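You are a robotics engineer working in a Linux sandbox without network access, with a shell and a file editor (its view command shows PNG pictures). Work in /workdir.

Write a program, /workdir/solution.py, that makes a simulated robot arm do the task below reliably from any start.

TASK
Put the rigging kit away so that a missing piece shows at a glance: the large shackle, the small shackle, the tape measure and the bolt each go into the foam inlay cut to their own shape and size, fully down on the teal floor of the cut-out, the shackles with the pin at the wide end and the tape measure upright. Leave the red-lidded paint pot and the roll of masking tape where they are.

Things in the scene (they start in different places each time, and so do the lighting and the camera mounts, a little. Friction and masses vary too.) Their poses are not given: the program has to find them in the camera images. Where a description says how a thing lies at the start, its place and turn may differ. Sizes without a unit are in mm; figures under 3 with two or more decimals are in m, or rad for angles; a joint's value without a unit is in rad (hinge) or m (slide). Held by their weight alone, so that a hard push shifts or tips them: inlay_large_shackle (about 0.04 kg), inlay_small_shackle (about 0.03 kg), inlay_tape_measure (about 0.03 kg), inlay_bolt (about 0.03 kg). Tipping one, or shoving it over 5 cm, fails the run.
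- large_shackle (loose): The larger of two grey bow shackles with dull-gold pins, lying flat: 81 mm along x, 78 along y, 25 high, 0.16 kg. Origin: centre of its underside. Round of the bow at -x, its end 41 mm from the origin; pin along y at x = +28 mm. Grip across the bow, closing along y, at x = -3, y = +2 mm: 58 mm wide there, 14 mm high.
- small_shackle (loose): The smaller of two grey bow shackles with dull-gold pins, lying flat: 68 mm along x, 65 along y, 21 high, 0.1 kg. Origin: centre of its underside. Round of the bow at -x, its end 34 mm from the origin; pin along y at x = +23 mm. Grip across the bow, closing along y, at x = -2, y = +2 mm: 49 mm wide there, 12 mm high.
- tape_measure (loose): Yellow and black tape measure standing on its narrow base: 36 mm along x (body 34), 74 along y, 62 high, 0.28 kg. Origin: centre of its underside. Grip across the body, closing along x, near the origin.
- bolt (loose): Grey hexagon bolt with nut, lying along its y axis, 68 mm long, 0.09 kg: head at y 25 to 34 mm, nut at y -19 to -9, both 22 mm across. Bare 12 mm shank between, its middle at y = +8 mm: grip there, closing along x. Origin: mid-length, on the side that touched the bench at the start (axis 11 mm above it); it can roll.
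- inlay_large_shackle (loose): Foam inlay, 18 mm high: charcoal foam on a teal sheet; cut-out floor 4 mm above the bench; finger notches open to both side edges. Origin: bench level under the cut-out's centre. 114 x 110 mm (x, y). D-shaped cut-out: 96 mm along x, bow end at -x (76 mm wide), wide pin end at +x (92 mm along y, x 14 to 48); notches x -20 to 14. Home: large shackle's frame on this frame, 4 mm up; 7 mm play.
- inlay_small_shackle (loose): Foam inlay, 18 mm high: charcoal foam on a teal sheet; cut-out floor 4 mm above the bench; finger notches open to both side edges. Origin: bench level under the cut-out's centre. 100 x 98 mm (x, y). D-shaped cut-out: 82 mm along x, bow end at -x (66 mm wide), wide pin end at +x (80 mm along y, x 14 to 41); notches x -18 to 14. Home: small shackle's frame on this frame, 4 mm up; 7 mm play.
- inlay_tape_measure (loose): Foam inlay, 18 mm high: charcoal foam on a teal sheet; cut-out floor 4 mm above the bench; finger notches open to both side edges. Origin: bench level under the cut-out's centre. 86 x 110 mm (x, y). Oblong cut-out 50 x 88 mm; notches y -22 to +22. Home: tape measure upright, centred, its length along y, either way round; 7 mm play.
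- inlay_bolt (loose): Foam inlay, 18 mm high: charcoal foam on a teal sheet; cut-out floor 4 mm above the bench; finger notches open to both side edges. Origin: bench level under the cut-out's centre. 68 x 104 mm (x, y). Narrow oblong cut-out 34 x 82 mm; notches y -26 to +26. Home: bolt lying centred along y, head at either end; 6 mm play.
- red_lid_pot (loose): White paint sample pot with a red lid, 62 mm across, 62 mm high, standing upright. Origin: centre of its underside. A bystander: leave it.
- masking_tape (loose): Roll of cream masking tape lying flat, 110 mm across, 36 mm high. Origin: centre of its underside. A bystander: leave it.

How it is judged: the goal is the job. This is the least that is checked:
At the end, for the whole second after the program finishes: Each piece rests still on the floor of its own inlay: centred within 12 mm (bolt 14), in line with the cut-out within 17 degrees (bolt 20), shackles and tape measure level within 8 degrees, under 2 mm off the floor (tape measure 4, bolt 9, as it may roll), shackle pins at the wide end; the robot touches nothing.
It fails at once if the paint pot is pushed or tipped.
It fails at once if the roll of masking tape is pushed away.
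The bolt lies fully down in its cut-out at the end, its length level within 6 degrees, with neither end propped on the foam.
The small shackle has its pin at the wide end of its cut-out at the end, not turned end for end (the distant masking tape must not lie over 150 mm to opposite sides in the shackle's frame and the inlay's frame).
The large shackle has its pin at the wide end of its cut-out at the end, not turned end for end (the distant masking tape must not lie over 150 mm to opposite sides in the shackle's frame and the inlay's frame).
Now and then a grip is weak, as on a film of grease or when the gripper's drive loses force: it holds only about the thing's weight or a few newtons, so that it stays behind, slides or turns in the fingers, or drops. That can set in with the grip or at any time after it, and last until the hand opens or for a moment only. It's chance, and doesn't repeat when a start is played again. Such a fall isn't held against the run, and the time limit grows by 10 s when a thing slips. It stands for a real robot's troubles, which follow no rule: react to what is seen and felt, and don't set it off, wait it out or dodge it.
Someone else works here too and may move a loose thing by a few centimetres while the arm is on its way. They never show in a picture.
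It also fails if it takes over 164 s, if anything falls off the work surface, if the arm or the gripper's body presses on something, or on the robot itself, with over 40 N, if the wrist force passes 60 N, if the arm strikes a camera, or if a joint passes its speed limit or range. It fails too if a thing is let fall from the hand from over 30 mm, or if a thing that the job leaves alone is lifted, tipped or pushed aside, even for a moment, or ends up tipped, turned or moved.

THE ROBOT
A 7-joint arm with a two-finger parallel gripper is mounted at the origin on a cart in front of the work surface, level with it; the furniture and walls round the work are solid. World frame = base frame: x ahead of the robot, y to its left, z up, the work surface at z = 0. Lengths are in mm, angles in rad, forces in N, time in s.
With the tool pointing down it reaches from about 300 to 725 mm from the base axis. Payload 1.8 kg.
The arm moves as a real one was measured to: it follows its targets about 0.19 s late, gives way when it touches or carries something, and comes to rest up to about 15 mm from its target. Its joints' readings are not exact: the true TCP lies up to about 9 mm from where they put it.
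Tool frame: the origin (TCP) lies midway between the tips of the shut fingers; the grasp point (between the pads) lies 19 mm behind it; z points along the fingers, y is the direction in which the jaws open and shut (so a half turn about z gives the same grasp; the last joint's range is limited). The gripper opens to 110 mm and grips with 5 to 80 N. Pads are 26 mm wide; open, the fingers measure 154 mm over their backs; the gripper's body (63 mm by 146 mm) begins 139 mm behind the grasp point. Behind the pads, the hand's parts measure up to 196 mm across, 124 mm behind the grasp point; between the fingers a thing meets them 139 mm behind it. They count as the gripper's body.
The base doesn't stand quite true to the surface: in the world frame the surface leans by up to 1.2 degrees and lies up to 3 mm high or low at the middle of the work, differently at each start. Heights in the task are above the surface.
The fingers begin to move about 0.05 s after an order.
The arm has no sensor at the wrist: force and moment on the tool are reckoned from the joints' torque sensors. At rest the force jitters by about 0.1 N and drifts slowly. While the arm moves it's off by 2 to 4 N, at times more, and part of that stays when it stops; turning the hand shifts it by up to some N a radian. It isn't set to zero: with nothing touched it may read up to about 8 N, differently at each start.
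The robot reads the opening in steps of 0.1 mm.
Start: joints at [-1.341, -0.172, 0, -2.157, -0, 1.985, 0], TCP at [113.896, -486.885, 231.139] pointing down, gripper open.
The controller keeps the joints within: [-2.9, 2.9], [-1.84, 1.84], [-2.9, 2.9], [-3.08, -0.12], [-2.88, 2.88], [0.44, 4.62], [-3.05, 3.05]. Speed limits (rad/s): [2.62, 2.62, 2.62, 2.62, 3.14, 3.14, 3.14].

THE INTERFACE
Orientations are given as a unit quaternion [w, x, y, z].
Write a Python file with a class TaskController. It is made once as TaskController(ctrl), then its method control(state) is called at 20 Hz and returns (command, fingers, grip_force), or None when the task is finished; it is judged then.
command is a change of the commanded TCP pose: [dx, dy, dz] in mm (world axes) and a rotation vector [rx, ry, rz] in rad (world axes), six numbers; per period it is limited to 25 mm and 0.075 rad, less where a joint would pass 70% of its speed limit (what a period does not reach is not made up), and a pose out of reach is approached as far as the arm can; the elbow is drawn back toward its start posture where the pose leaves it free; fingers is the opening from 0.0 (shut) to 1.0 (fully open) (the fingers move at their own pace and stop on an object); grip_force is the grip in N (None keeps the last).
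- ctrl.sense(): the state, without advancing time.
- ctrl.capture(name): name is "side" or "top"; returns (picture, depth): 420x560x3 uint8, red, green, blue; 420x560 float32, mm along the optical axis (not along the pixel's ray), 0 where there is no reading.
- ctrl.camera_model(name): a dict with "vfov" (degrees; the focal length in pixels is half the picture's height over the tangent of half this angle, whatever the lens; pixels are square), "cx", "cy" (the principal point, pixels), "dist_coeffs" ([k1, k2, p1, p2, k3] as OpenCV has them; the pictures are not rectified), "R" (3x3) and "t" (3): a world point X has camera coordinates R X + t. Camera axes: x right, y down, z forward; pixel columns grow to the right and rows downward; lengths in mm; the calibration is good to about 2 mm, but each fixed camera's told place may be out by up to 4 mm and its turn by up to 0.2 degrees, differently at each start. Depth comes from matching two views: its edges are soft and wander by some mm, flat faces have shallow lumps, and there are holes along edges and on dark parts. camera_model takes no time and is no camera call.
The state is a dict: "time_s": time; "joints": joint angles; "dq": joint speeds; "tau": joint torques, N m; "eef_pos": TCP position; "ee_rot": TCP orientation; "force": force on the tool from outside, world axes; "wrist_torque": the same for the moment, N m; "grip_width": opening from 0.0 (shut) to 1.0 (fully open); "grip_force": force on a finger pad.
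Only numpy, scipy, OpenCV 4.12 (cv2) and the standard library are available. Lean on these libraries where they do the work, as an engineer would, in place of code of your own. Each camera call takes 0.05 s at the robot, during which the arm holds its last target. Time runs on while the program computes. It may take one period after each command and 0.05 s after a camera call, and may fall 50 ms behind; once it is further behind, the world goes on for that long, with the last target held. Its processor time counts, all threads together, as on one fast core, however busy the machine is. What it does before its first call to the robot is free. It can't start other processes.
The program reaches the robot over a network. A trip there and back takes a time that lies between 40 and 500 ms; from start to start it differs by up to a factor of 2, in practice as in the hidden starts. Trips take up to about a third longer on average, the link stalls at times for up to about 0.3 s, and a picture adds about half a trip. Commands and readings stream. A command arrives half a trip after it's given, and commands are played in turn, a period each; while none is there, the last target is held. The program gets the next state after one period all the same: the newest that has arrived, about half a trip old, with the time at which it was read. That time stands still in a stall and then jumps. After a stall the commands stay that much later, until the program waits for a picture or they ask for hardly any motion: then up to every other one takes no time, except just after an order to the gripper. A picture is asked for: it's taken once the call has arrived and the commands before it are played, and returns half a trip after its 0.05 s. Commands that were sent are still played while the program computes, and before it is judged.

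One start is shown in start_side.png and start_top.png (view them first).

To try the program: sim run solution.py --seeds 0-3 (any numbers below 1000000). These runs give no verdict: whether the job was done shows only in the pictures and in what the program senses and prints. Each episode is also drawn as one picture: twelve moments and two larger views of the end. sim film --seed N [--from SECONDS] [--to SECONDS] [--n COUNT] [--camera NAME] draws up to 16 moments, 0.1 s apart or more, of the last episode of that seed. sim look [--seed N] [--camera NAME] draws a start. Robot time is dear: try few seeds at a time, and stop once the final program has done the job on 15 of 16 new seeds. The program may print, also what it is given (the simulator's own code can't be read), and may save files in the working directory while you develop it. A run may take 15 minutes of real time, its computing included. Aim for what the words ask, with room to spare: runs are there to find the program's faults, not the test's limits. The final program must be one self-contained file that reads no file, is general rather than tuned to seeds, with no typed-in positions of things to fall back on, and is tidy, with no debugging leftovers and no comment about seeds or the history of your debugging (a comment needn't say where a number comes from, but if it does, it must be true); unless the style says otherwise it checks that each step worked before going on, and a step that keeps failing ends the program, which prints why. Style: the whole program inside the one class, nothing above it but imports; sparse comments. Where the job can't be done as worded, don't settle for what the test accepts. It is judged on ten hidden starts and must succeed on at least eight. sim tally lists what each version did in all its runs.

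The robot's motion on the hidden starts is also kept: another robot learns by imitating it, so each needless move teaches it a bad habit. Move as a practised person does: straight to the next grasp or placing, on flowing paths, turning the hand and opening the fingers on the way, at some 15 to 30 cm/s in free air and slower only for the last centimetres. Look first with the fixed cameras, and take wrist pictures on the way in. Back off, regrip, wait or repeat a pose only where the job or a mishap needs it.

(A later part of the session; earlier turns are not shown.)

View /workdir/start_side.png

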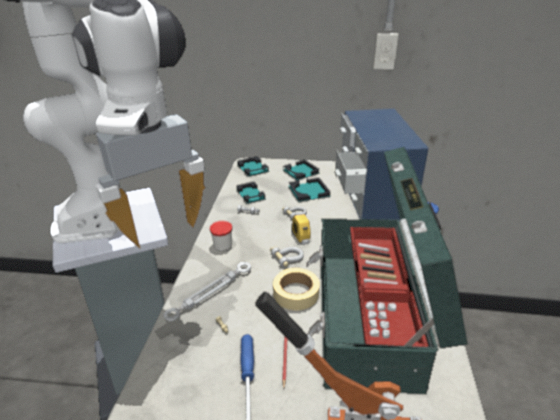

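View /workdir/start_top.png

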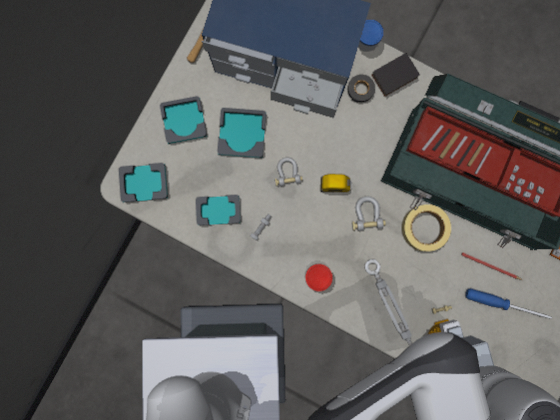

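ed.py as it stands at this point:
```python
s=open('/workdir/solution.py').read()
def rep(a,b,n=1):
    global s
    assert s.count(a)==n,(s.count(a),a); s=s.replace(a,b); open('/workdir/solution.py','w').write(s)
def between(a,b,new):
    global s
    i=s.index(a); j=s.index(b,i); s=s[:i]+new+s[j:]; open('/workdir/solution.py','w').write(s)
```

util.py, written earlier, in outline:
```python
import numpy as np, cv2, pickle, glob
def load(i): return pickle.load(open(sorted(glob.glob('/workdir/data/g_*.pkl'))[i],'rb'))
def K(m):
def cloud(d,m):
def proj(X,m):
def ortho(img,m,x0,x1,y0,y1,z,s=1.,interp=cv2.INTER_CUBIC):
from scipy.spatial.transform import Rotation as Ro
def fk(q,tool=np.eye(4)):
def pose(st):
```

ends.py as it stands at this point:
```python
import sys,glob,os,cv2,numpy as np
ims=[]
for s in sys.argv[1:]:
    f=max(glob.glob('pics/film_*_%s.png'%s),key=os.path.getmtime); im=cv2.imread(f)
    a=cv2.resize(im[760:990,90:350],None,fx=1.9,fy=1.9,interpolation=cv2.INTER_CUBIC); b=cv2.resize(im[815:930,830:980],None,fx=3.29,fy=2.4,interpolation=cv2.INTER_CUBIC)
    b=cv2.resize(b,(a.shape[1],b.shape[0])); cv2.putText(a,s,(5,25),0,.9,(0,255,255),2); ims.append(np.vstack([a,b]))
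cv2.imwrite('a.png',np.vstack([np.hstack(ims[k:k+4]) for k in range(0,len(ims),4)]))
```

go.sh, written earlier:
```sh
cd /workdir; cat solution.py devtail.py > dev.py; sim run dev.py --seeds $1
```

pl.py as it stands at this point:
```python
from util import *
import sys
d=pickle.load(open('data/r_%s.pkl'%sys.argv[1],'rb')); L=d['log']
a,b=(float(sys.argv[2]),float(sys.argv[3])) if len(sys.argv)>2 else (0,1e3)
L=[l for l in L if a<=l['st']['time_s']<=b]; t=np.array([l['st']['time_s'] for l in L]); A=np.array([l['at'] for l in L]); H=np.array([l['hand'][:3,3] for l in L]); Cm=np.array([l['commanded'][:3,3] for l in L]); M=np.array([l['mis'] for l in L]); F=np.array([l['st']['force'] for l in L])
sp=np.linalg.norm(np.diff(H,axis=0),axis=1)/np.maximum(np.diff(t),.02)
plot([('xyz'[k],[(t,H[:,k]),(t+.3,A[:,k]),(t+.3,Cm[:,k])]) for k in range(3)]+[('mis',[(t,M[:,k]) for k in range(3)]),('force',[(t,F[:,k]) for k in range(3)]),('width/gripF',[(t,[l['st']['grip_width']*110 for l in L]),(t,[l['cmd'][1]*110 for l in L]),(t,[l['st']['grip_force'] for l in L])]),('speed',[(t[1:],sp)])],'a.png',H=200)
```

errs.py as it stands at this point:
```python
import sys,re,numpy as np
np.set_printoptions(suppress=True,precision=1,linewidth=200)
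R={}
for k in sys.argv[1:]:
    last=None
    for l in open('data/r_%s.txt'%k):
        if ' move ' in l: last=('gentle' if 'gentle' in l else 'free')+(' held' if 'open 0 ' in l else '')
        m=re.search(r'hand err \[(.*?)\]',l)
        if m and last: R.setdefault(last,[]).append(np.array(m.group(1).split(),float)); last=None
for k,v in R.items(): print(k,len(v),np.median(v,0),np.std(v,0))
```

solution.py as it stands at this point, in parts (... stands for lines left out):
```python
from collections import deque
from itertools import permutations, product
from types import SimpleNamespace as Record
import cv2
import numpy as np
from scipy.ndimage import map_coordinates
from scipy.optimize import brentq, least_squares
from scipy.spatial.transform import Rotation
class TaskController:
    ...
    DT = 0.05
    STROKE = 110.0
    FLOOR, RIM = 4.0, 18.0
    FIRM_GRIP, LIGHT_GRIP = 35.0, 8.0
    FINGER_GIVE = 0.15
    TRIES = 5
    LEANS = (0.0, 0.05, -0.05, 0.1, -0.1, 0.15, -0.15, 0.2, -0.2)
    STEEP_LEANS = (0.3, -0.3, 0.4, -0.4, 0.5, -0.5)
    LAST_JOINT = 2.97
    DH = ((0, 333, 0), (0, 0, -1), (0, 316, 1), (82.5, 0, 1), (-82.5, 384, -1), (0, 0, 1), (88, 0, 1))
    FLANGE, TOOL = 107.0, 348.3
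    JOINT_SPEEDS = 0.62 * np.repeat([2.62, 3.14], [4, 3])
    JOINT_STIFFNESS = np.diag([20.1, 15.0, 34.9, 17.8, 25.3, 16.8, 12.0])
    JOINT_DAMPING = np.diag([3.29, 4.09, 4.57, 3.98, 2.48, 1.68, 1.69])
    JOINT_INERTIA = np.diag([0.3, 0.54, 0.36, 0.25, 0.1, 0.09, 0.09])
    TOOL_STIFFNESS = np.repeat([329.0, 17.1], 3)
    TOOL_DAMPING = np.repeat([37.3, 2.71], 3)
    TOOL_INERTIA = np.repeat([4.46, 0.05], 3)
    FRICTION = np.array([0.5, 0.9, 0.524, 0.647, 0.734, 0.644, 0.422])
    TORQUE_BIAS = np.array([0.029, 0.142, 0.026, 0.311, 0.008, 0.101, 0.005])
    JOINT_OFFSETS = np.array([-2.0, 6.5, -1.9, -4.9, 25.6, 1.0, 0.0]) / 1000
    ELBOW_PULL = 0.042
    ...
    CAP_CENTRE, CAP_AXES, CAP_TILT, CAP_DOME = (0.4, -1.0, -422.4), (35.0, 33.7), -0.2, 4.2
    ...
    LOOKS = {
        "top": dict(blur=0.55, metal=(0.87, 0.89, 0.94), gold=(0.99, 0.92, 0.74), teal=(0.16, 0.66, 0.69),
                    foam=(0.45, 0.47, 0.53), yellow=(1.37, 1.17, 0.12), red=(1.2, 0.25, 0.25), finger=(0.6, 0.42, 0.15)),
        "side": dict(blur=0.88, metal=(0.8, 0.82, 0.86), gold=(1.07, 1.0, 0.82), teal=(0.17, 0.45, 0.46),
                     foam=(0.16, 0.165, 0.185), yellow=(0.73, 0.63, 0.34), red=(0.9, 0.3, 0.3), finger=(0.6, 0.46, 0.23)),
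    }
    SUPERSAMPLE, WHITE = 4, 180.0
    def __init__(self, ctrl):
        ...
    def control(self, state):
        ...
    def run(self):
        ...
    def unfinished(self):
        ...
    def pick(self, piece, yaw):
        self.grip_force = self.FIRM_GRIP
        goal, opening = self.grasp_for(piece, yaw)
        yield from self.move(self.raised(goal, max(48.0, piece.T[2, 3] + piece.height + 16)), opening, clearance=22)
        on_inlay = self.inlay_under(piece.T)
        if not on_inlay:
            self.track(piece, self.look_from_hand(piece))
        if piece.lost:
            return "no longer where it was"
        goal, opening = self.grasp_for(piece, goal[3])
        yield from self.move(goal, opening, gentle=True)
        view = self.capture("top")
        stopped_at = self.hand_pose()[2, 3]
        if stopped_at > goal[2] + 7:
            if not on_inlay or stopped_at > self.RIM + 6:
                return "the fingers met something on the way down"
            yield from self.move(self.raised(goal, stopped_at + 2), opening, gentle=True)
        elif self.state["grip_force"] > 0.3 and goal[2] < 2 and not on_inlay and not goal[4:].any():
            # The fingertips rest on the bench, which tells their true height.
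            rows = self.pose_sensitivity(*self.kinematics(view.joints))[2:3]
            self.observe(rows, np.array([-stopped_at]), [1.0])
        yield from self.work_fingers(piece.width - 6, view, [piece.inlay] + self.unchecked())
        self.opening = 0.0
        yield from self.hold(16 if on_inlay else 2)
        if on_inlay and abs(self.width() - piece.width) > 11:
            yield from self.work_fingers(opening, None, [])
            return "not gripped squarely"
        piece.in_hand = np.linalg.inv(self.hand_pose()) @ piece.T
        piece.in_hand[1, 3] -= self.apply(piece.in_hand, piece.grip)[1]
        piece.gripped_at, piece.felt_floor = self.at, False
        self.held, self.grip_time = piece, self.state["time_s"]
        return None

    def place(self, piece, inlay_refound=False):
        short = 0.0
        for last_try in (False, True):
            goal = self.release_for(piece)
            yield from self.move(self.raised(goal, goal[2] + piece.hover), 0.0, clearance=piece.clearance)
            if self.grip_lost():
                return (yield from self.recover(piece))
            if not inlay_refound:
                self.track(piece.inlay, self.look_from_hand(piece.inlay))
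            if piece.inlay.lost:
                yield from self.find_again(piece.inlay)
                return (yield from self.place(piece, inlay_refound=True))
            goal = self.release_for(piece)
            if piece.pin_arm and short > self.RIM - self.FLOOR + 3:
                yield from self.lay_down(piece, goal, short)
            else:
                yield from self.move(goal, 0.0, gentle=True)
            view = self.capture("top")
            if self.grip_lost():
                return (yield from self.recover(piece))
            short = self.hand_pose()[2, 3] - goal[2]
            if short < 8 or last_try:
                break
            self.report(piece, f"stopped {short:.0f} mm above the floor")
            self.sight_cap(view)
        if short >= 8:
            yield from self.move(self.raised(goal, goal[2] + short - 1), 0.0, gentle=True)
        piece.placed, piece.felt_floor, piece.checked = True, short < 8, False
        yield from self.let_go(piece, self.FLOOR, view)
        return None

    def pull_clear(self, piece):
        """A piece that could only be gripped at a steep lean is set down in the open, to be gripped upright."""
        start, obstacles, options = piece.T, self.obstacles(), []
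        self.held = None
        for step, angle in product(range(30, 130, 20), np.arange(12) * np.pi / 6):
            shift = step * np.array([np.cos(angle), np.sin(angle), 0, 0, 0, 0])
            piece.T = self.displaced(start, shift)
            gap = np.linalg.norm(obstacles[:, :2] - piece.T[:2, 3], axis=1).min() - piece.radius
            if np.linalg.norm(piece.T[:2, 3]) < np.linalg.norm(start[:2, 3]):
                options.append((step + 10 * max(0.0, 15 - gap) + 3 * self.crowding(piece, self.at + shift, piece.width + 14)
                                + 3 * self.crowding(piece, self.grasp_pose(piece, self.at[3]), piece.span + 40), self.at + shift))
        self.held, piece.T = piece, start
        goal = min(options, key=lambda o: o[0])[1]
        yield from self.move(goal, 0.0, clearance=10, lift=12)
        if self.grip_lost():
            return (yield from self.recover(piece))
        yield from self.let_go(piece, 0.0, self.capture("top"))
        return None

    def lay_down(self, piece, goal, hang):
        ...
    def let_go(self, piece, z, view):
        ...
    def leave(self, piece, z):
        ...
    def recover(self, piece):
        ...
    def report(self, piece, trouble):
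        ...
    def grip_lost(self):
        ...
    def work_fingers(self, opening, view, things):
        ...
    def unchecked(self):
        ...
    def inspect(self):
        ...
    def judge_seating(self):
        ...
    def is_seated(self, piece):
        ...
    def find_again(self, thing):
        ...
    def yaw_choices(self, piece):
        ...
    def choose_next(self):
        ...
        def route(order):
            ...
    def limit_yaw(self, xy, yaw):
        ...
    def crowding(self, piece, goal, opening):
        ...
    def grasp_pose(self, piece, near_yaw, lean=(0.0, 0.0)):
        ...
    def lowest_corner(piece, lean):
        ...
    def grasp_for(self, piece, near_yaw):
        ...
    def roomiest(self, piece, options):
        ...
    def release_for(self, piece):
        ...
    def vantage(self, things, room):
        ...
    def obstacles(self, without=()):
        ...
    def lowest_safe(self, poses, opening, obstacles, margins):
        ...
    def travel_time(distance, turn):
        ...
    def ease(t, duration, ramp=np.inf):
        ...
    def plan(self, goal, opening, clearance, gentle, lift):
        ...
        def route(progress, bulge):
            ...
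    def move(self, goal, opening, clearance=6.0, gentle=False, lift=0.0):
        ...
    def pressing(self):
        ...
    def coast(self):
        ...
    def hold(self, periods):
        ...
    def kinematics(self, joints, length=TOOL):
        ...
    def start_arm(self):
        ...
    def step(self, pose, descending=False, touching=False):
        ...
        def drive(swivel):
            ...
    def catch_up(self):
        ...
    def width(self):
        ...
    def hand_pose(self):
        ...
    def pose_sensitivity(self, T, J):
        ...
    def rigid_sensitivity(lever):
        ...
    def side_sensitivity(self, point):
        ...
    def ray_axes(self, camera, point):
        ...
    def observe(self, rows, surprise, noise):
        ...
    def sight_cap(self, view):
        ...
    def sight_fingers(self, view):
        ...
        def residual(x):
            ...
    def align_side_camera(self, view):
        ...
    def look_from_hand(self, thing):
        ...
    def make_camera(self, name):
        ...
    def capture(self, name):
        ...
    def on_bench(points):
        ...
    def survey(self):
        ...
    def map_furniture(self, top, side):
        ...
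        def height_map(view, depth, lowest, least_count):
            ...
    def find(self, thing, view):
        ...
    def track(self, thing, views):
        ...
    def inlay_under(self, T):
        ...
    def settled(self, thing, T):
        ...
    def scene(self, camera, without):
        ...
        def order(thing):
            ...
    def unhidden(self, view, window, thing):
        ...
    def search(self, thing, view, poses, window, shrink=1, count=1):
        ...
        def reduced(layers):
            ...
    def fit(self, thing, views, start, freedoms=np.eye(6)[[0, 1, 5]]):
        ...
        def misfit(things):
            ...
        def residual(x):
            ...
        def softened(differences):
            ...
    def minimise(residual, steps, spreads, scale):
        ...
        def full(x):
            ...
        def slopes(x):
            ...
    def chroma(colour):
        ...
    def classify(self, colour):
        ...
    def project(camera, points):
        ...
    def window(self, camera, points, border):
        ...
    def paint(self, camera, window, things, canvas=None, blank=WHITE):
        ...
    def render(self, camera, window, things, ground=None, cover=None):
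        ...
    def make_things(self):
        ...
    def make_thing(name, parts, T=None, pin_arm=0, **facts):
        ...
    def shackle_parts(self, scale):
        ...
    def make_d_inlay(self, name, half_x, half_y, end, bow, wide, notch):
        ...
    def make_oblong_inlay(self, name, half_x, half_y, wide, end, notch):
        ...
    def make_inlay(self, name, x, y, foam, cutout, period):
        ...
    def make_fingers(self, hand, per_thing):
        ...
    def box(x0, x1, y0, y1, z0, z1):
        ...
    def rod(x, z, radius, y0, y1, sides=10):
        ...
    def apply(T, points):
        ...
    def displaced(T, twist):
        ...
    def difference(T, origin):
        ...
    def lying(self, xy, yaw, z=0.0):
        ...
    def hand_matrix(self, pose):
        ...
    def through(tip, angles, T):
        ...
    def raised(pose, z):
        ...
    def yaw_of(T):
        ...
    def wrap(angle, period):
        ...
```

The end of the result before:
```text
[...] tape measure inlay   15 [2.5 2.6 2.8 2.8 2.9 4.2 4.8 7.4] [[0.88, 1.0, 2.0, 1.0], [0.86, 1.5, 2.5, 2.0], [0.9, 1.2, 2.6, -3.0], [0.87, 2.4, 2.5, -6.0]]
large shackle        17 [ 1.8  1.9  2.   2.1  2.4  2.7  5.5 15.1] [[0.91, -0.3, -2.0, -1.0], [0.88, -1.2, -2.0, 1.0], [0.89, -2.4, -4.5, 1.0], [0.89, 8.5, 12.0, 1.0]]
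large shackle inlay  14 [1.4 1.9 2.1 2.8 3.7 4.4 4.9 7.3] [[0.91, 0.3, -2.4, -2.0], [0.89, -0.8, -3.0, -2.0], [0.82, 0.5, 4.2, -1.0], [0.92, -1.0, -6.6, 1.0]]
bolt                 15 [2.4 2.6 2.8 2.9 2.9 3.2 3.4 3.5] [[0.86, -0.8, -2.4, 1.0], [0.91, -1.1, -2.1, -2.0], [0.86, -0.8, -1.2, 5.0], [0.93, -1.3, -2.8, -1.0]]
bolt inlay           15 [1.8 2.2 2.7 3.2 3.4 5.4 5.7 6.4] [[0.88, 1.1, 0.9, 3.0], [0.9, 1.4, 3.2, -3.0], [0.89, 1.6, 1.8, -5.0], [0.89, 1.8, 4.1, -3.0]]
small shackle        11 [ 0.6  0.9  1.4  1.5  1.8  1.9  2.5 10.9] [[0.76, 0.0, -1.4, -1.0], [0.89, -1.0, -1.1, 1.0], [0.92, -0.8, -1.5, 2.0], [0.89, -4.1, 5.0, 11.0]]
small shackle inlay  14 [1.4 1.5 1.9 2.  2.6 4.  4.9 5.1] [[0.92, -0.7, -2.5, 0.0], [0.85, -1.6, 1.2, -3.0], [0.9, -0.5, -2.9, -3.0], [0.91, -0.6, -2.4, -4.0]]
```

```bash
cd /workdir && cat > e8.py <<'E'
from ed import *
rep("        stopped_at = self.hand_pose()[2, 3]\n","        stopped_at = yield from self.resting_height(goal)\n")
rep("            short = self.hand_pose()[2, 3] - goal[2]\n","            short = (yield from self.resting_height(goal)) - goal[2]\n")
rep('''    def pull_clear(self''','''    def resting_height(self, goal):
        """Where a descent has ended; a hand that may only be late gets a moment more."""
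        if self.hand_pose()[2, 3] > goal[2] + 5:
            yield from self.hold(8)
        return self.hand_pose()[2, 3]

    def pull_clear(self''')
E
python - <<'E'
import pickle,glob,numpy as np,sys
sys.path.insert(0,'/workdir')
from util import *
tool=np.eye(4); tool[2,3]=348.3
for f in glob.glob('data/r_*.pkl'):
    try: d=pickle.load(open(f,'rb'))
    except Exception: continue
    v=[(fk(e[1]['joints'],tool)[1]@e[1]['dq'])[2] for e in d['ev'] if e[0]=='sense' and fk(e[1]['joints'],tool)[0][2,3]<35]
    t=np.array([l['st']['time_s'] for l in d['log']])
    print(f[-10:-4],np.round(v).astype(int).tolist())
E
```

View /workdir/pics/film_75_1001.png

```text
646587 [1, 2, 1, 1, 1, 2, -1, -4, 0]
568790 [-3, -7, 2, 1, 0, -3, 1, 1, 0]
922243 [-1, 0, 2, 1, 3, -3, -2, 1]
556183 [1, -1, 0, 1, 0, -1, -1, 0]
976637 [0, 7, -6, -3, 0, 1, -1, -1, 1, -1]
527592 [0, -1, 2, -2, 0, 0, 4, 1, -5, -4]
350844 [0, 1, 1, -1, -1, -5, 1, 1, -5]
002885 [1, -1, -2, -5, 0, 1, -1, -2]
686847 [-1, 0, -3, 0, -1, 1, 0, -1]
466427 [0, 1, -1, 1, 1, 1, 0, -5]
270519 [3, -1, -2, 1, -1, 2, -3, 1]
012602 [-2, -2, 0, -5, 1, 4, 0, -2]
888399 [0, -4, -1, -1, -1, 2, -1, 1, 0]
451453 [-4, -2, 0, 0, 0, -3, 1, -4]
987333 [1, -2, -3, 0, 1, 0, 2, 0]
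965673 [0, -2, 0, 1, 1, 0, 1, 0]
788804 []
```

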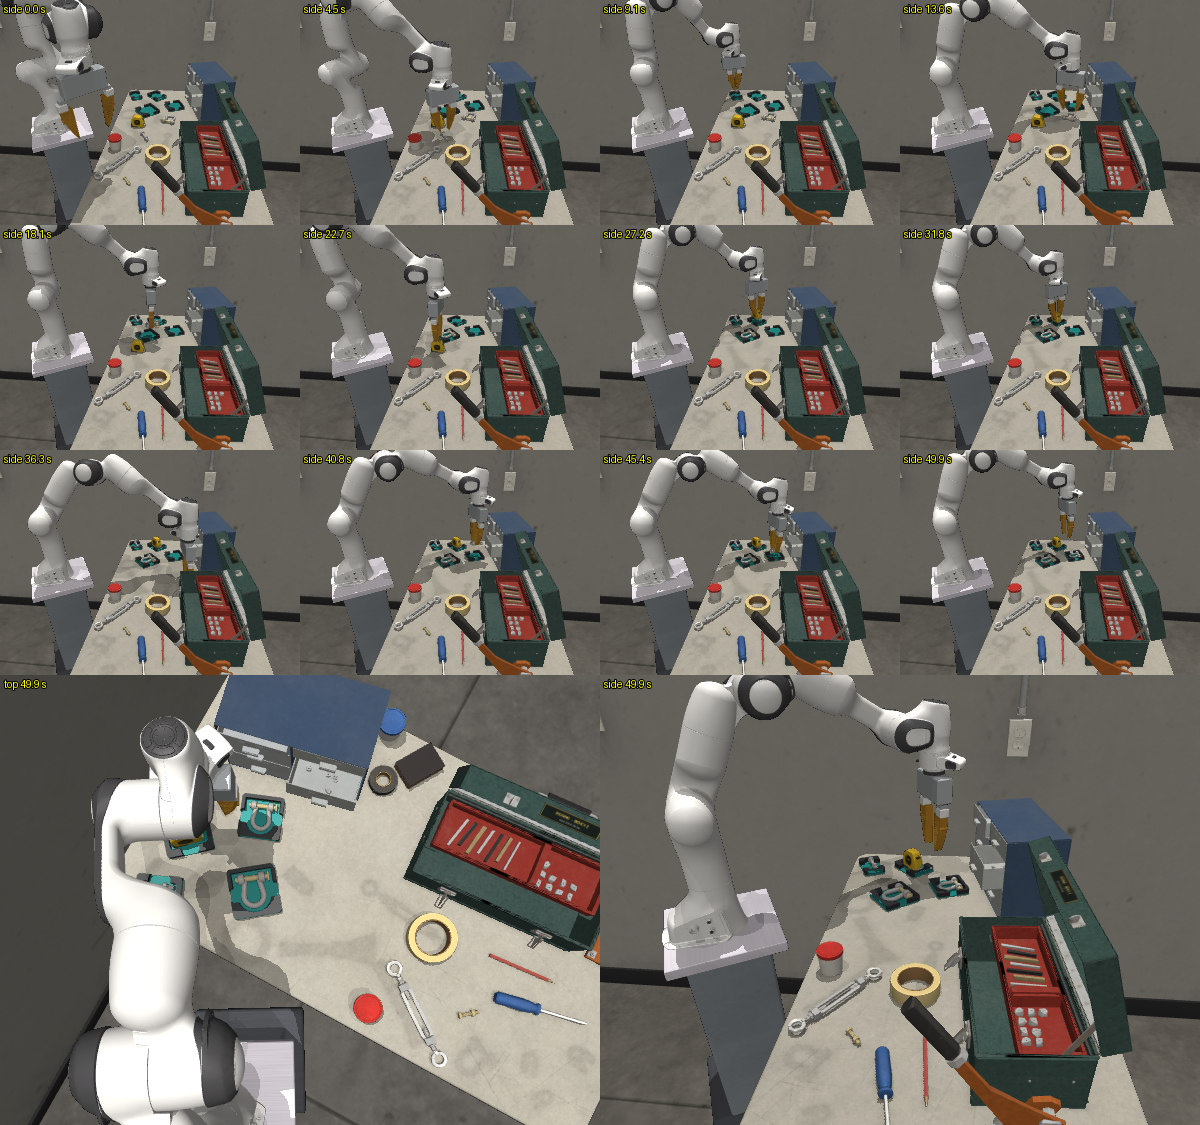

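```bash
cd /workdir && cat > off8.py <<'E'
exec(open('off2.py').read().split('ims=[]')[0])
import re
for k in '686847 527592 922243 012602 466427 568790 976637 451453 270519 888399 350844 556183 646587 965673'.split():
    r=pickle.load(open('data/r_%s.pkl'%k,'rb')); caps=[e for e in r['ev'] if e[0]=='cap']
    d={'top':[caps[0][2]],'side':[caps[1][2]],'top_m':r['models']['top'],'side_m':r['models']['side'],'state':r['ev'][0][1]}
    c=T(C(d)); c.sc=[]; c.state=d['state']; c.start_arm(); c.survey(); txt=open('data/r_%s.txt'%k).read()
    for p in c.pieces[1:3]:
        g=[np.array(m.split(),float) for m in re.findall(r'move \[(.*?)\] open [1-9]\d+ \{.gentle',txt)]; g=min(g,key=lambda g:np.linalg.norm(g[:2]-p.T[:2,3]))
        print(k,p.name,'piece %.2f inlay %.2f grasp %.2f misalign %.1f deg'%(c.yaw_of(p.T),c.yaw_of(p.inlay.T),g[3],np.degrees(c.wrap(c.yaw_of(p.T)-g[3],np.pi))),re.findall('SEAT %s True off (.*)'%p.name,txt)[0], 'lean',g[4:])
E
OMP_NUM_THREADS=1 python off8.py; python - <<'E'
import pickle,numpy as np
L=pickle.load(open('/workdir/data/r_686847.pkl','rb'))['log']; print(min(l['st']['joints'][6] for l in L),max(l['st']['joints'][6] for l in L))
E
```

```text
686847 large shackle piece -2.39 inlay 0.13 grasp -2.40 misalign 0.3 deg [ 0.8 -0.6] -0.6 deg lean [0. 0.]
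686847 small shackle piece 2.66 inlay -0.17 grasp -3.50 misalign -7.1 deg [ 0.7 -0. ] 5.5 deg lean [0.1 0. ]
527592 large shackle piece 3.08 inlay 0.07 grasp -3.17 misalign -1.8 deg [ 0.9 -1.9] 0.1 deg lean [0. 0.]
527592 small shackle piece 2.22 inlay -0.18 grasp 2.23 misalign -0.4 deg [2.3 2.9] -2.7 deg lean [0.5 0. ]
922243 large shackle piece -2.85 inlay 0.10 grasp -2.84 misalign -0.3 deg [3.7 0.9] 0.2 deg lean [0. 0.]
922243 small shackle piece 2.52 inlay -0.10 grasp -0.62 misalign 0.2 deg [0.1 4.2] 1.0 deg lean [ 0.   -0.08]
012602 large shackle piece -3.10 inlay -0.03 grasp -3.10 misalign 0.2 deg [ 2.6 -1.8] -0.6 deg lean [0. 0.]
012602 small shackle piece 2.89 inlay 0.15 grasp -0.26 misalign 0.3 deg [ 3.4 -3.3] -2.9 deg lean [0. 0.]
466427 large shackle piece 2.91 inlay -0.10 grasp -3.37 misalign -0.1 deg [ 0.1 -1.2] -0.2 deg lean [0. 0.]
466427 small shackle piece 2.43 inlay 0.04 grasp 2.43 misalign -0.1 deg [ 4.2 -1.5] -1.2 deg lean [0. 0.]
568790 large shackle piece -2.94 inlay -0.11 grasp -2.94 misalign -0.1 deg [-0.5 -3. ] -0.7 deg lean [0. 0.]
568790 small shackle piece 2.60 inlay -0.01 grasp 2.47 misalign 7.5 deg [ 2.4 -1.6] -1.0 deg lean [0.1 0. ]
976637 large shackle piece 3.05 inlay -0.06 grasp -3.24 misalign 0.2 deg [ 1.7 -1.4] -2.6 deg lean [0. 0.]
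976637 small shackle piece 2.58 inlay 0.15 grasp -0.56 misalign 0.1 deg [ 4.6 -2.2] -2.9 deg lean [0. 0.]
451453 large shackle piece 2.88 inlay -0.05 grasp -3.31 misalign -5.5 deg [ 4.6 -1. ] 0.5 deg lean [0. 0.]
451453 small shackle piece 3.09 inlay 0.04 grasp -3.19 misalign -0.0 deg [ 4.2 -1.9] -1.3 deg lean [0. 0.]
270519 large shackle piece 2.39 inlay -0.18 grasp 2.38 misalign 0.3 deg [ 2.9 -0.7] 0.2 deg lean [0. 0.]
270519 small shackle piece 2.98 inlay 0.01 grasp -3.30 misalign -0.0 deg [-0.1 -1.2] -0.1 deg lean [0. 0.]
888399 large shackle piece 2.87 inlay -0.17 grasp -3.42 misalign 0.2 deg [ 1.  -0.3] -1.0 deg lean [0. 0.]
888399 small shackle piece -2.75 inlay -0.19 grasp -2.75 misalign 0.2 deg [-0.4 -0.4] 0.6 deg lean [0.2 0. ]
350844 large shackle piece -2.76 inlay 0.03 grasp -2.76 misalign -0.3 deg [-1.3 -0.9] -0.1 deg lean [0. 0.]
350844 small shackle piece -3.04 inlay -0.14 grasp -3.04 misalign -0.3 deg [ 6.7 -3. ] -3.2 deg lean [0. 0.]
556183 large shackle piece 2.56 inlay -0.08 grasp -3.68 misalign -2.4 deg [ 2.3 -2.5] -1.1 deg lean [0. 0.]
556183 small shackle piece -2.78 inlay -0.19 grasp 0.36 misalign 0.2 deg [ 2.2 -0.4] -1.2 deg lean [0. 0.]
646587 large shackle piece 2.94 inlay 0.03 grasp -3.34 misalign -0.4 deg [ 1.4 -0.9] -1.8 deg lean [0. 0.]
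646587 small shackle piece 2.27 inlay -0.17 grasp -0.87 misalign -0.3 deg [ 1.6 -0.4] 0.2 deg lean [0. 0.]
965673 large shackle piece -2.82 inlay 0.11 grasp -2.82 misalign 0.3 deg [ 4.2 -0.6] -0.0 deg lean [0. 0.]
965673 small shackle piece -2.93 inlay 0.17 grasp -2.93 misalign 0.1 deg [2.6 1. ] -0.9 deg lean [0. 0.]
-0.3022093776310788 2.852512590682257
```

```bash
cd /workdir && cat > e9.py <<'E'
from ed import *
rep('''        piece.in_hand = np.linalg.inv(self.hand_pose()) @ piece.T
''','''        # Jaws that close askew turn the piece part of the way into line.
        askew = self.wrap(self.at[3] - self.yaw_of(piece.T) - piece.jaw, np.pi)
        piece.in_hand = np.linalg.inv(self.hand_pose()) @ piece.T @ self.lying((0, 0), askew / 2)
''')
E
python e9.py; awk 'length>130{print NR": "$0}' solution.py
```

```text
344:             contact += along * np.clip(along @ (self.apply(inlay.T, np.array([-3, 0, 0])) - contact), -piece.span / 7, piece.span / 7)
688:         roots = self.make_thing("roots", [(self.box(-22, 22, s * (self.width() / 2 - 6), s * (self.width() / 2 + 48), -175, -88), "foam")
756:         return Record(camera=camera, colour=colour, depth=depth, height=np.where(depth > 0, height, 0), joints=self.state["joints"])
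840:             around = self.apply(thing.T, thing.points)[None] + 65 * np.array([[[1, 0, 0]], [[-1, 0, 0]], [[0, 1, 0]], [[0, -1, 0]]])
866:             return thing.name.endswith("inlay"), np.linalg.norm((thing.T[:3, 3] + thing.T[:3, :3] @ thing.middle - camera.eye)[:2])
895:             return [cv2.resize(np.float32(layer), None, fx=1 / shrink, fy=1 / shrink, interpolation=cv2.INTER_AREA) for layer in layers]
908:                 matches.append((value, trial.T, (window[1].start + u * shrink - frame[1].start, window[0].start + v * shrink - frame[0].start)))
994:         return cv2.projectPoints((points - camera.eye) @ camera.R.T, np.zeros(3), np.zeros(3), camera.K, camera.distortion)[0][:, 0]
1038:             self.make_thing("large shackle", self.shackle_parts(1.0), grip=(-3, 2, 9), width=58, span=58, mass=0.16, pin_arm=31, **shackle,
1040:             self.make_thing("small shackle", self.shackle_parts(0.833), grip=(-2, 2, 8), width=49, span=49, mass=0.1, pin_arm=26, **shackle,
1046:         pot = [(self.rod(0, 0, r, a, b, 16)[:, [0, 2, 1]], material) for r, a, b, material in ((29, 0, 52, "metal"), (31, 52, 62, "red"))]
1073:         parts += [(self.rod(28, 13, r, a, b), "gold") for r, a, b in ((8.8, -39, -34), (5.8, -34, -29), (5.8, -14, 18), (5.8, 33, 38.5))]
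1084:             foam += [self.box(-x, notch, s * bow, s * y, self.FLOOR, self.RIM), self.box(14, x, s * wide, s * y, self.FLOOR, self.RIM)]
1092:             foam += [self.box(s * wide, s * x, notch, y, self.FLOOR, self.RIM), self.box(s * wide, s * x, -end, -notch, self.FLOOR, self.RIM)]
```

```bash
cd /workdir && cat > e10.py <<'E'
from ed import *
rep('''            contact += along * np.clip(along @ (self.apply(inlay.T, np.array([-3, 0, 0])) - contact), -piece.span / 7, piece.span / 7)''',
'''            to_notch = along @ (self.apply(inlay.T, np.array([-3, 0, 0])) - contact)
            contact += along * np.clip(to_notch, -piece.span / 7, piece.span / 7)''')
rep('''        roots = self.make_thing("roots", [(self.box(-22, 22, s * (self.width() / 2 - 6), s * (self.width() / 2 + 48), -175, -88), "foam")''',
'''        half = self.width() / 2
        roots = self.make_thing("roots", [(self.box(-22, 22, s * (half - 6), s * (half + 48), -175, -88), "foam")''')
rep('''height=np.where(depth > 0, height, 0), joints=''','''height=np.where(depth > 0, height, 0),
                      joints=''')
rep('''65 * np.array([[[1, 0, 0]], [[-1, 0, 0]], [[0, 1, 0]], [[0, -1, 0]]])''','''65 * np.vstack([np.eye(2, 3), -np.eye(2, 3)])[:, None]''')
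rep('''np.linalg.norm((thing.T[:3, 3] + thing.T[:3, :3] @ thing.middle - camera.eye)[:2])''','''np.linalg.norm((self.apply(thing.T, thing.middle) - camera.eye)[:2])''')
rep('''interpolation=cv2.INTER_AREA) for layer in layers]''','''interpolation=cv2.INTER_AREA)
                    for layer in layers]''')
rep('''                matches.append((value, trial.T, (window[1].start + u * shrink - frame[1].start, window[0].start + v * shrink - frame[0].start)))''',
'''                shift = window[1].start + u * shrink - frame[1].start, window[0].start + v * shrink - frame[0].start
                matches.append((value, trial.T, shift))''')
rep('''        return cv2.projectPoints((points - camera.eye) @ camera.R.T, np''','''        local = (points - camera.eye) @ camera.R.T
        return cv2.projectPoints(local, np''')
rep("pin_arm=31, **shackle,\n                            inlay","pin_arm=31,\n                            **shackle, inlay")
rep("pin_arm=26, **shackle,\n                            inlay","pin_arm=26,\n                            **shackle, inlay")
rep('''material) for r, a, b, material in ((29''','''material)\n               for r, a, b, material in ((29''')
rep('''"gold") for r, a, b in ((8.8''','''"gold")\n                  for r, a, b in ((8.8''')
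rep("self.FLOOR, self.RIM), self.box(14,","self.FLOOR, self.RIM),\n                     self.box(14,")
rep("self.FLOOR, self.RIM), self.box(s * wide, s * x, -end","self.FLOOR, self.RIM),\n                     self.box(s * wide, s * x, -end")
E
python e10.py; export OMP_NUM_THREADS=1; python off2.py 2>&1 | grep -cE "XX|Error"; sim run solution.py --seeds 2000-2007; python ends.py 2000 2001 2002 2003 2004 2005 2006 2007
```

View /workdir/a.png

```text
0
seed 2000: ran (44.13 s, 1.71 s of it while the program computed)
  peaks (forces smoothed over 0.04 s; joint_speed as a share of its limit): {'wrist_N': 4.81, 'joint_speed': 0.57}; upsets: ['large_shackle was moved 18 mm at 3.0 s']
  printed:
    All four pieces are seated in their inlays.
seed 2001: ran (58.57 s, 2.15 s of it while the program computed)
  peaks (forces smoothed over 0.04 s; joint_speed as a share of its limit): {'wrist_N': 9.84, 'joint_speed': 0.5}
  printed:
    12.4 s, large shackle: not gripped squarely
    14.5 s, large shackle: not seated
    All four pieces are seated in their inlays.
seed 2002: ran (42.81 s, 1.77 s of it while the program computed)
  peaks (forces smoothed over 0.04 s; joint_speed as a share of its limit): {'wrist_N': 10.86, 'joint_speed': 0.44}
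  printed:
    All four pieces are seated in their inlays.
seed 2003: ran (45.03 s, 2.27 s of it while the program computed)
  peaks (forces smoothed over 0.04 s; joint_speed as a share of its limit): {'wrist_N': 7.02, 'joint_speed': 0.54}
  printed:
    All four pieces are seated in their inlays.
seed 2004: ran (41.95 s, 1.27 s of it while the program computed)
  peaks (forces smoothed over 0.04 s; joint_speed as a share of its limit): {'wrist_N': 4.68, 'joint_speed': 0.47}; upsets: ['large_shackle was moved 35 mm at 3.0 s']
  printed:
    All four pieces are seated in their inlays.
seed 2005: ran (42.13 s, 1.15 s of it while the program computed)
  peaks (forces smoothed over 0.04 s; joint_speed as a share of its limit): {'wrist_N': 5.88, 'joint_speed': 0.6}; upsets: ['large_shackle was moved 27 mm at 2.7 s']
  printed:
    All four pieces are seated in their inlays.
seed 2006: ran (43.45 s, 1.45 s of it while the program computed)
  peaks (forces smoothed over 0.04 s; joint_speed as a share of its limit): {'wrist_N': 5.2, 'joint_speed': 0.61}; upsets: ['large_shackle was moved 24 mm at 2.9 s']
  printed:
    All four pieces are seated in their inlays.
seed 2007: ran (38.68 s, 1.75 s of it while the program computed)
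  peaks (forces smoothed over 0.04 s; joint_speed as a share of its limit): {'wrist_N': 25.58, 'joint_speed': 0.58}; upsets: ['large_shackle was moved 34 mm at 3.0 s']
  printed:
    32.0 s, large shackle: the fingers met something on the way down
    Stopping: cannot find the large shackle
seed 2000 drawn, picture: /workdir/pics/film_84_2000.png
seed 2001 drawn, picture: /workdir/pics/film_84_2001.png
seed 2002 drawn, picture: /workdir/pics/film_84_2002.png
seed 2003 drawn, picture: /workdir/pics/film_84_2003.png
seed 2004 drawn, picture: /workdir/pics/film_84_2004.png
seed 2005 drawn, picture: /workdir/pics/film_84_2005.png
seed 2006 drawn, picture: /workdir/pics/film_84_2006.png
seed 2007 drawn, picture: /workdir/pics/film_84_2007.png
8 run
```

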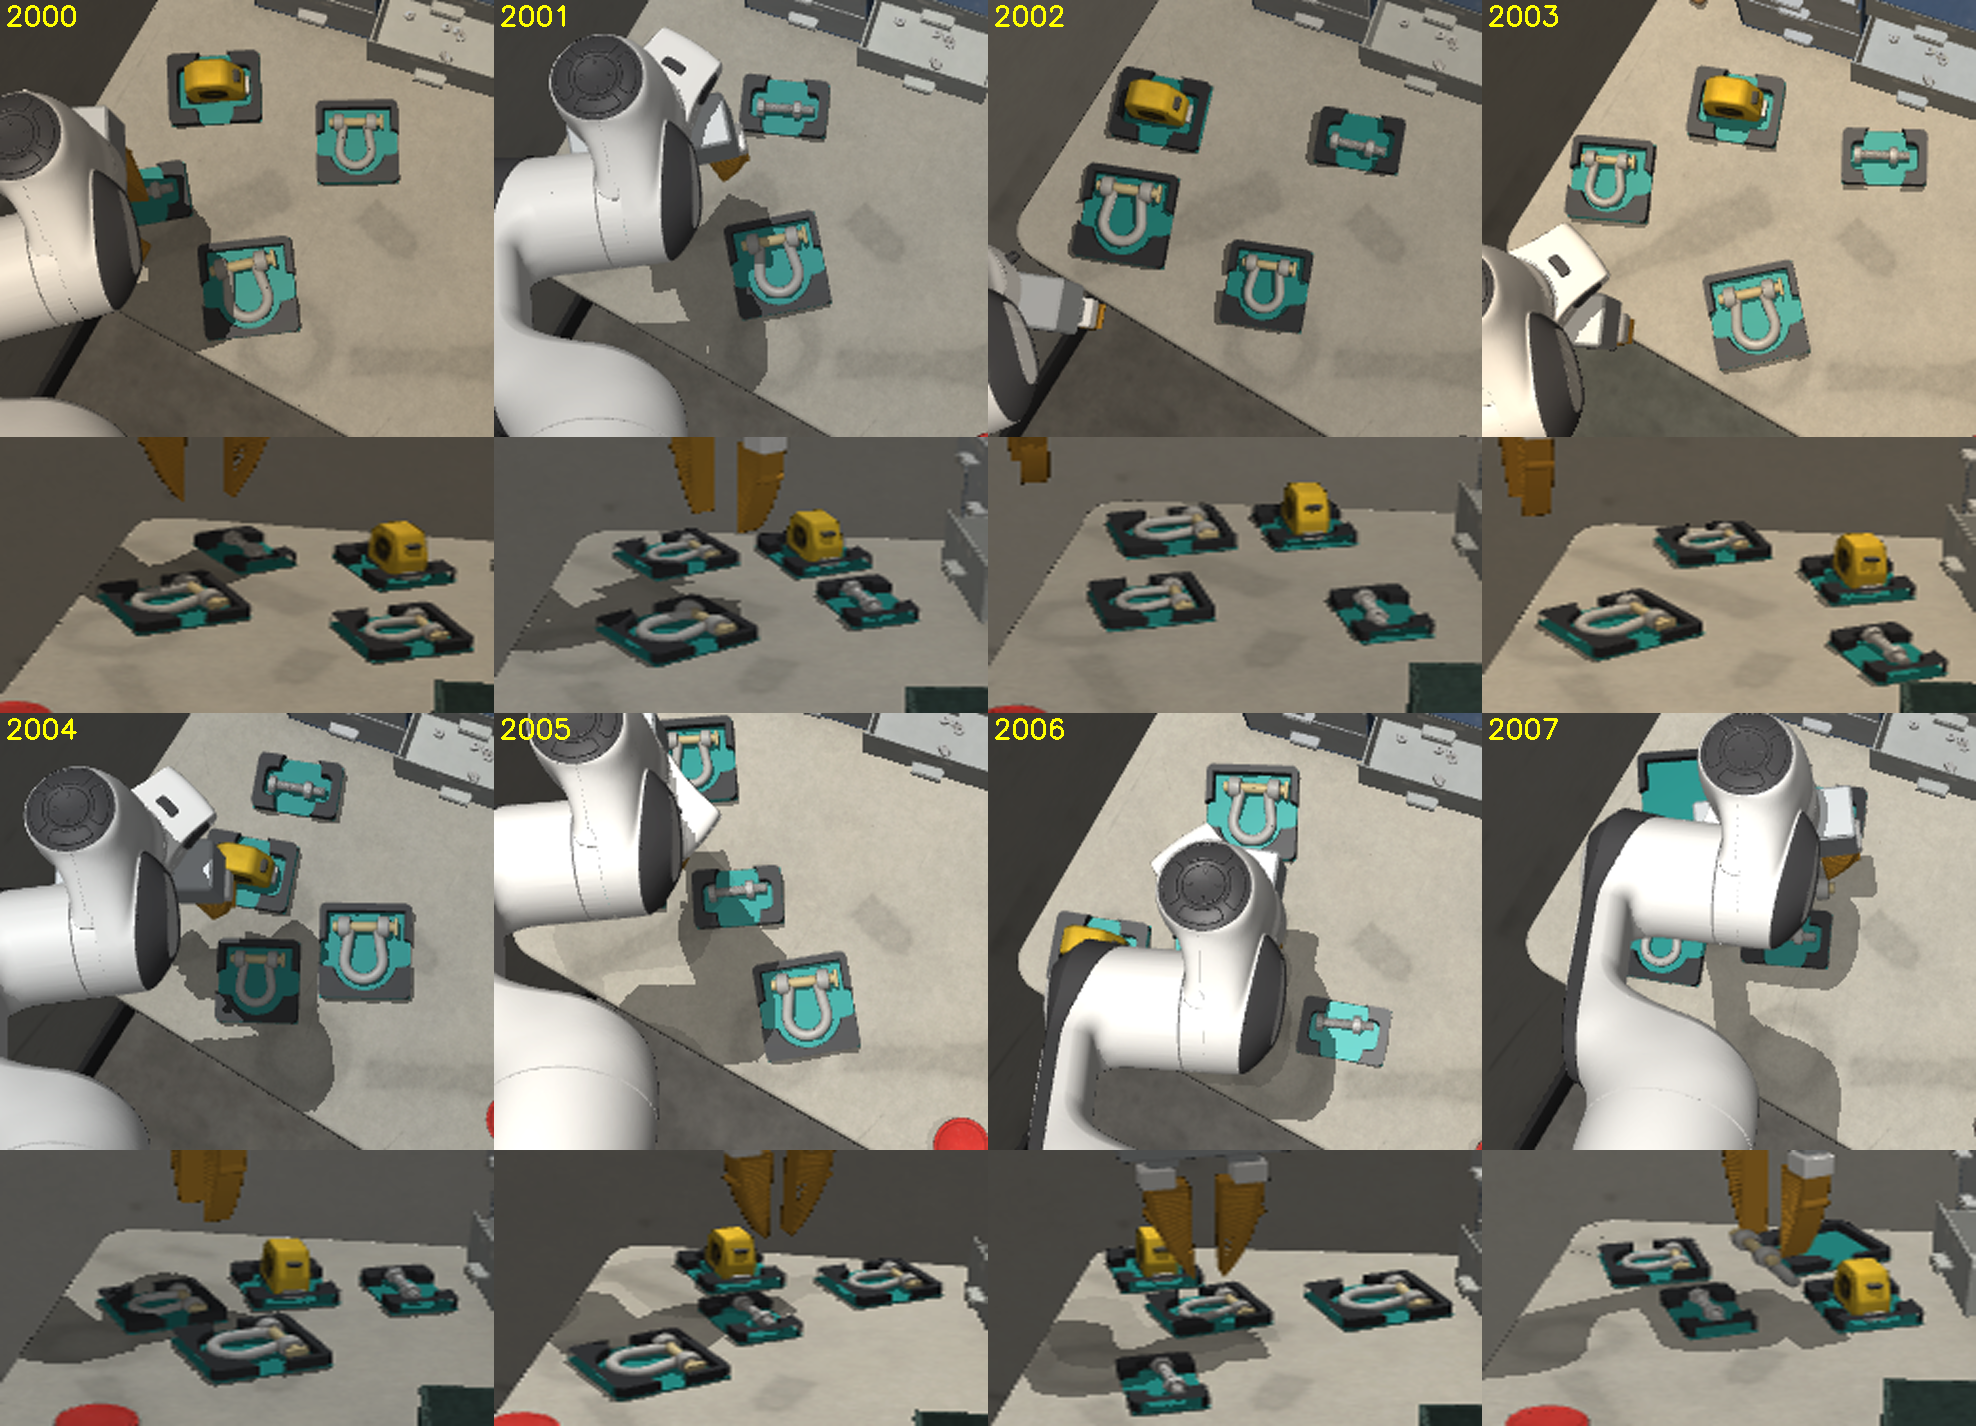

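```bash
cd /workdir && export OMP_NUM_THREADS=1; sim film --seed 2001 --from 5 --to 14 --n 16 --camera side; cp pics/$(ls -t pics | head -1) b.png; bash go.sh 2007; grep -E "large|move" $(ls -t data/r_*.txt | head -1)
```

View /workdir/pics/film_84_2007.png

View /workdir/b.png

```text
picture: /workdir/pics/part_6_2001.png
seed 2007: stopped at 34.87 s: the program stopped with an error, or used up its computing time (34.87 s, 1.12 s of it while the program computed)
  peaks (forces smoothed over 0.04 s; joint_speed as a share of its limit): {'wrist_N': 9.06, 'joint_speed': 0.58}; upsets: ['large_shackle was moved 34 mm at 2.9 s']
  printed:
    Traceback (most recent call last):
      File "/workdir/dev.py", line 1222, in control
        r=super().control(st)
      File "/workdir/dev.py", line 72, in control
        return next(self.program, None)
      File "/workdir/dev.py", line 95, in run
        trouble = yield from (self.pull_clear(piece) if steep else self.place(piece))
                  ^^^^^^^^^^^^^^^^^^^^^^^^^^^^^^^^^^^^^^^^^^^^^^^^^^^^^^^^^^^^^^^^^^^
      File "/workdir/dev.py", line 184, in pull_clear
        return (yield from self.recover(piece))
                ^^^^^^^^^^^^^^^^^^^^^^^^^^^^^^
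      File "/workdir/dev.py", line 217, in recover
        yield from self.move(spot, 0.0, gentle=True)
      File "/workdir/dev.py", line 1210, in move
        s.say('move %s open %.0f %s'%(goal.round(2),o,k)); yield from super().move(goal,o,**k)
                                                           ^^^^^^^^^^^^^^^^^^^^^^^^^^^^^^^^^^^
      File "/workdir/dev.py", line 510, in move
        yield self.step(pose, descending=gentle)
              ~~~~~~~~~^^^^^^^^^^^^^^^^^^^^^^^^^
      File "/workdir/dev.py", line 591, in step
        brentq(lambda s: elbow @ (drive(s)[2] - self.command_joints) - pull, -0.5, 0.5, xtol=1e-6))
        ~~~~~~^^^^^^^^^^^^^^^^^^^^^^^^^^^^^^^^^^^^^^^^^^^^^^^^^^^^^^^^^^^^^^^^^^^^^^^^^^^^^^^^^^^^
    ValueError: f(a) and f(b) must have different signs
    SEAT small shackle True off [0.  0.5] -1.5 deg
    SEAT tape measure True off [1.3 0.9] 0.6 deg
    SEAT bolt True off [-5.5 -1.9] -0.1 deg
    log 896520 errors [ 0.9 10.  -2.6 -3.1 25.3  1.3  0. ]
seed 2007 drawn, picture: /workdir/pics/film_85_2007.png
1 run
  0.5 move [ 386.77 -344.94   48.     -3.37    0.      0.  ] open 71 {'clearance': 22}
  4.2 move [ 386.77 -344.94    1.     -3.37    0.      0.  ] open 71 {'gentle': True}
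  6.1 move [510.52  93.21  80.    -0.16   0.     0.  ] open 0 {'clearance': 60}
 10.0 move [510.52  93.21   4.    -0.16   0.     0.  ] open 0 {'gentle': True}
 12.0     fit large shackle        top      d [-0.4  2.   0. ] [0.   0.   0.04] sc 0.02 vis 1.00
 12.0     fit large shackle        top      d [ 0.1 -0.7  0. ] [0.   0.   0.02] sc 0.90 vis 1.00
 12.1 move [ 390.24 -185.99   76.2    -1.21    0.      0.  ] open 58 {'clearance': 22}
 14.5 move [ 390.24 -185.99   12.     -1.21    0.      0.  ] open 58 {'gentle': True}
 16.5 move [658.01 -90.49  49.23  -1.68   0.     0.  ] open 0 {'clearance': 22}
 18.8 move [658.01 -90.49  13.23  -1.68   0.     0.  ] open 0 {'gentle': True}
 20.3     fit large shackle        top      d [-0.   0.2  0. ] [0. 0. 0.] sc 0.90 vis 1.00
 20.4 move [ 468.84 -179.58   48.     -1.87    0.      0.  ] open 44 {'clearance': 22}
 22.6 move [ 468.84 -179.58    1.     -1.87    0.      0.  ] open 44 {'gentle': True}
 24.5 move [515.86 -46.67  46.    -1.64   0.     0.  ] open 0 {'clearance': 36}
 26.4 move [515.86 -46.67   4.    -1.64   0.     0.  ] open 0 {'gentle': True}
 28.0     fit large shackle        top      d [0. 0. 0.] [0. 0. 0.] sc 0.90 vis 1.00
 28.2 move [ 516.03 -384.28   48.     -3.04   -0.5     0.08] open 68 {'clearance': 22}
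 30.6     fit large shackle        side     d [-0.  -1.3  0. ] [ 0.    0.   -0.03] sc 0.89 vis 0.50
 30.6 move [ 516.03 -384.28    8.72   -3.04   -0.5     0.08] open 68 {'gentle': True}
 32.2     fit large shackle inlay  top      d [0. 0. 0.] [0. 0. 0.] sc 0.98 vis 1.00
 32.5 move [ 516.03 -314.28    8.72   -3.04   -0.5     0.08] open 0 {'clearance': 10, 'lift': 12}
 33.5 move [ 516.03 -384.28  100.     -3.04   -0.5     0.08] open 0 {'clearance': 85}
 34.5 move [ 516.03 -384.28    8.72   -3.04   -0.5     0.08] open 0 {'gentle': True}
```

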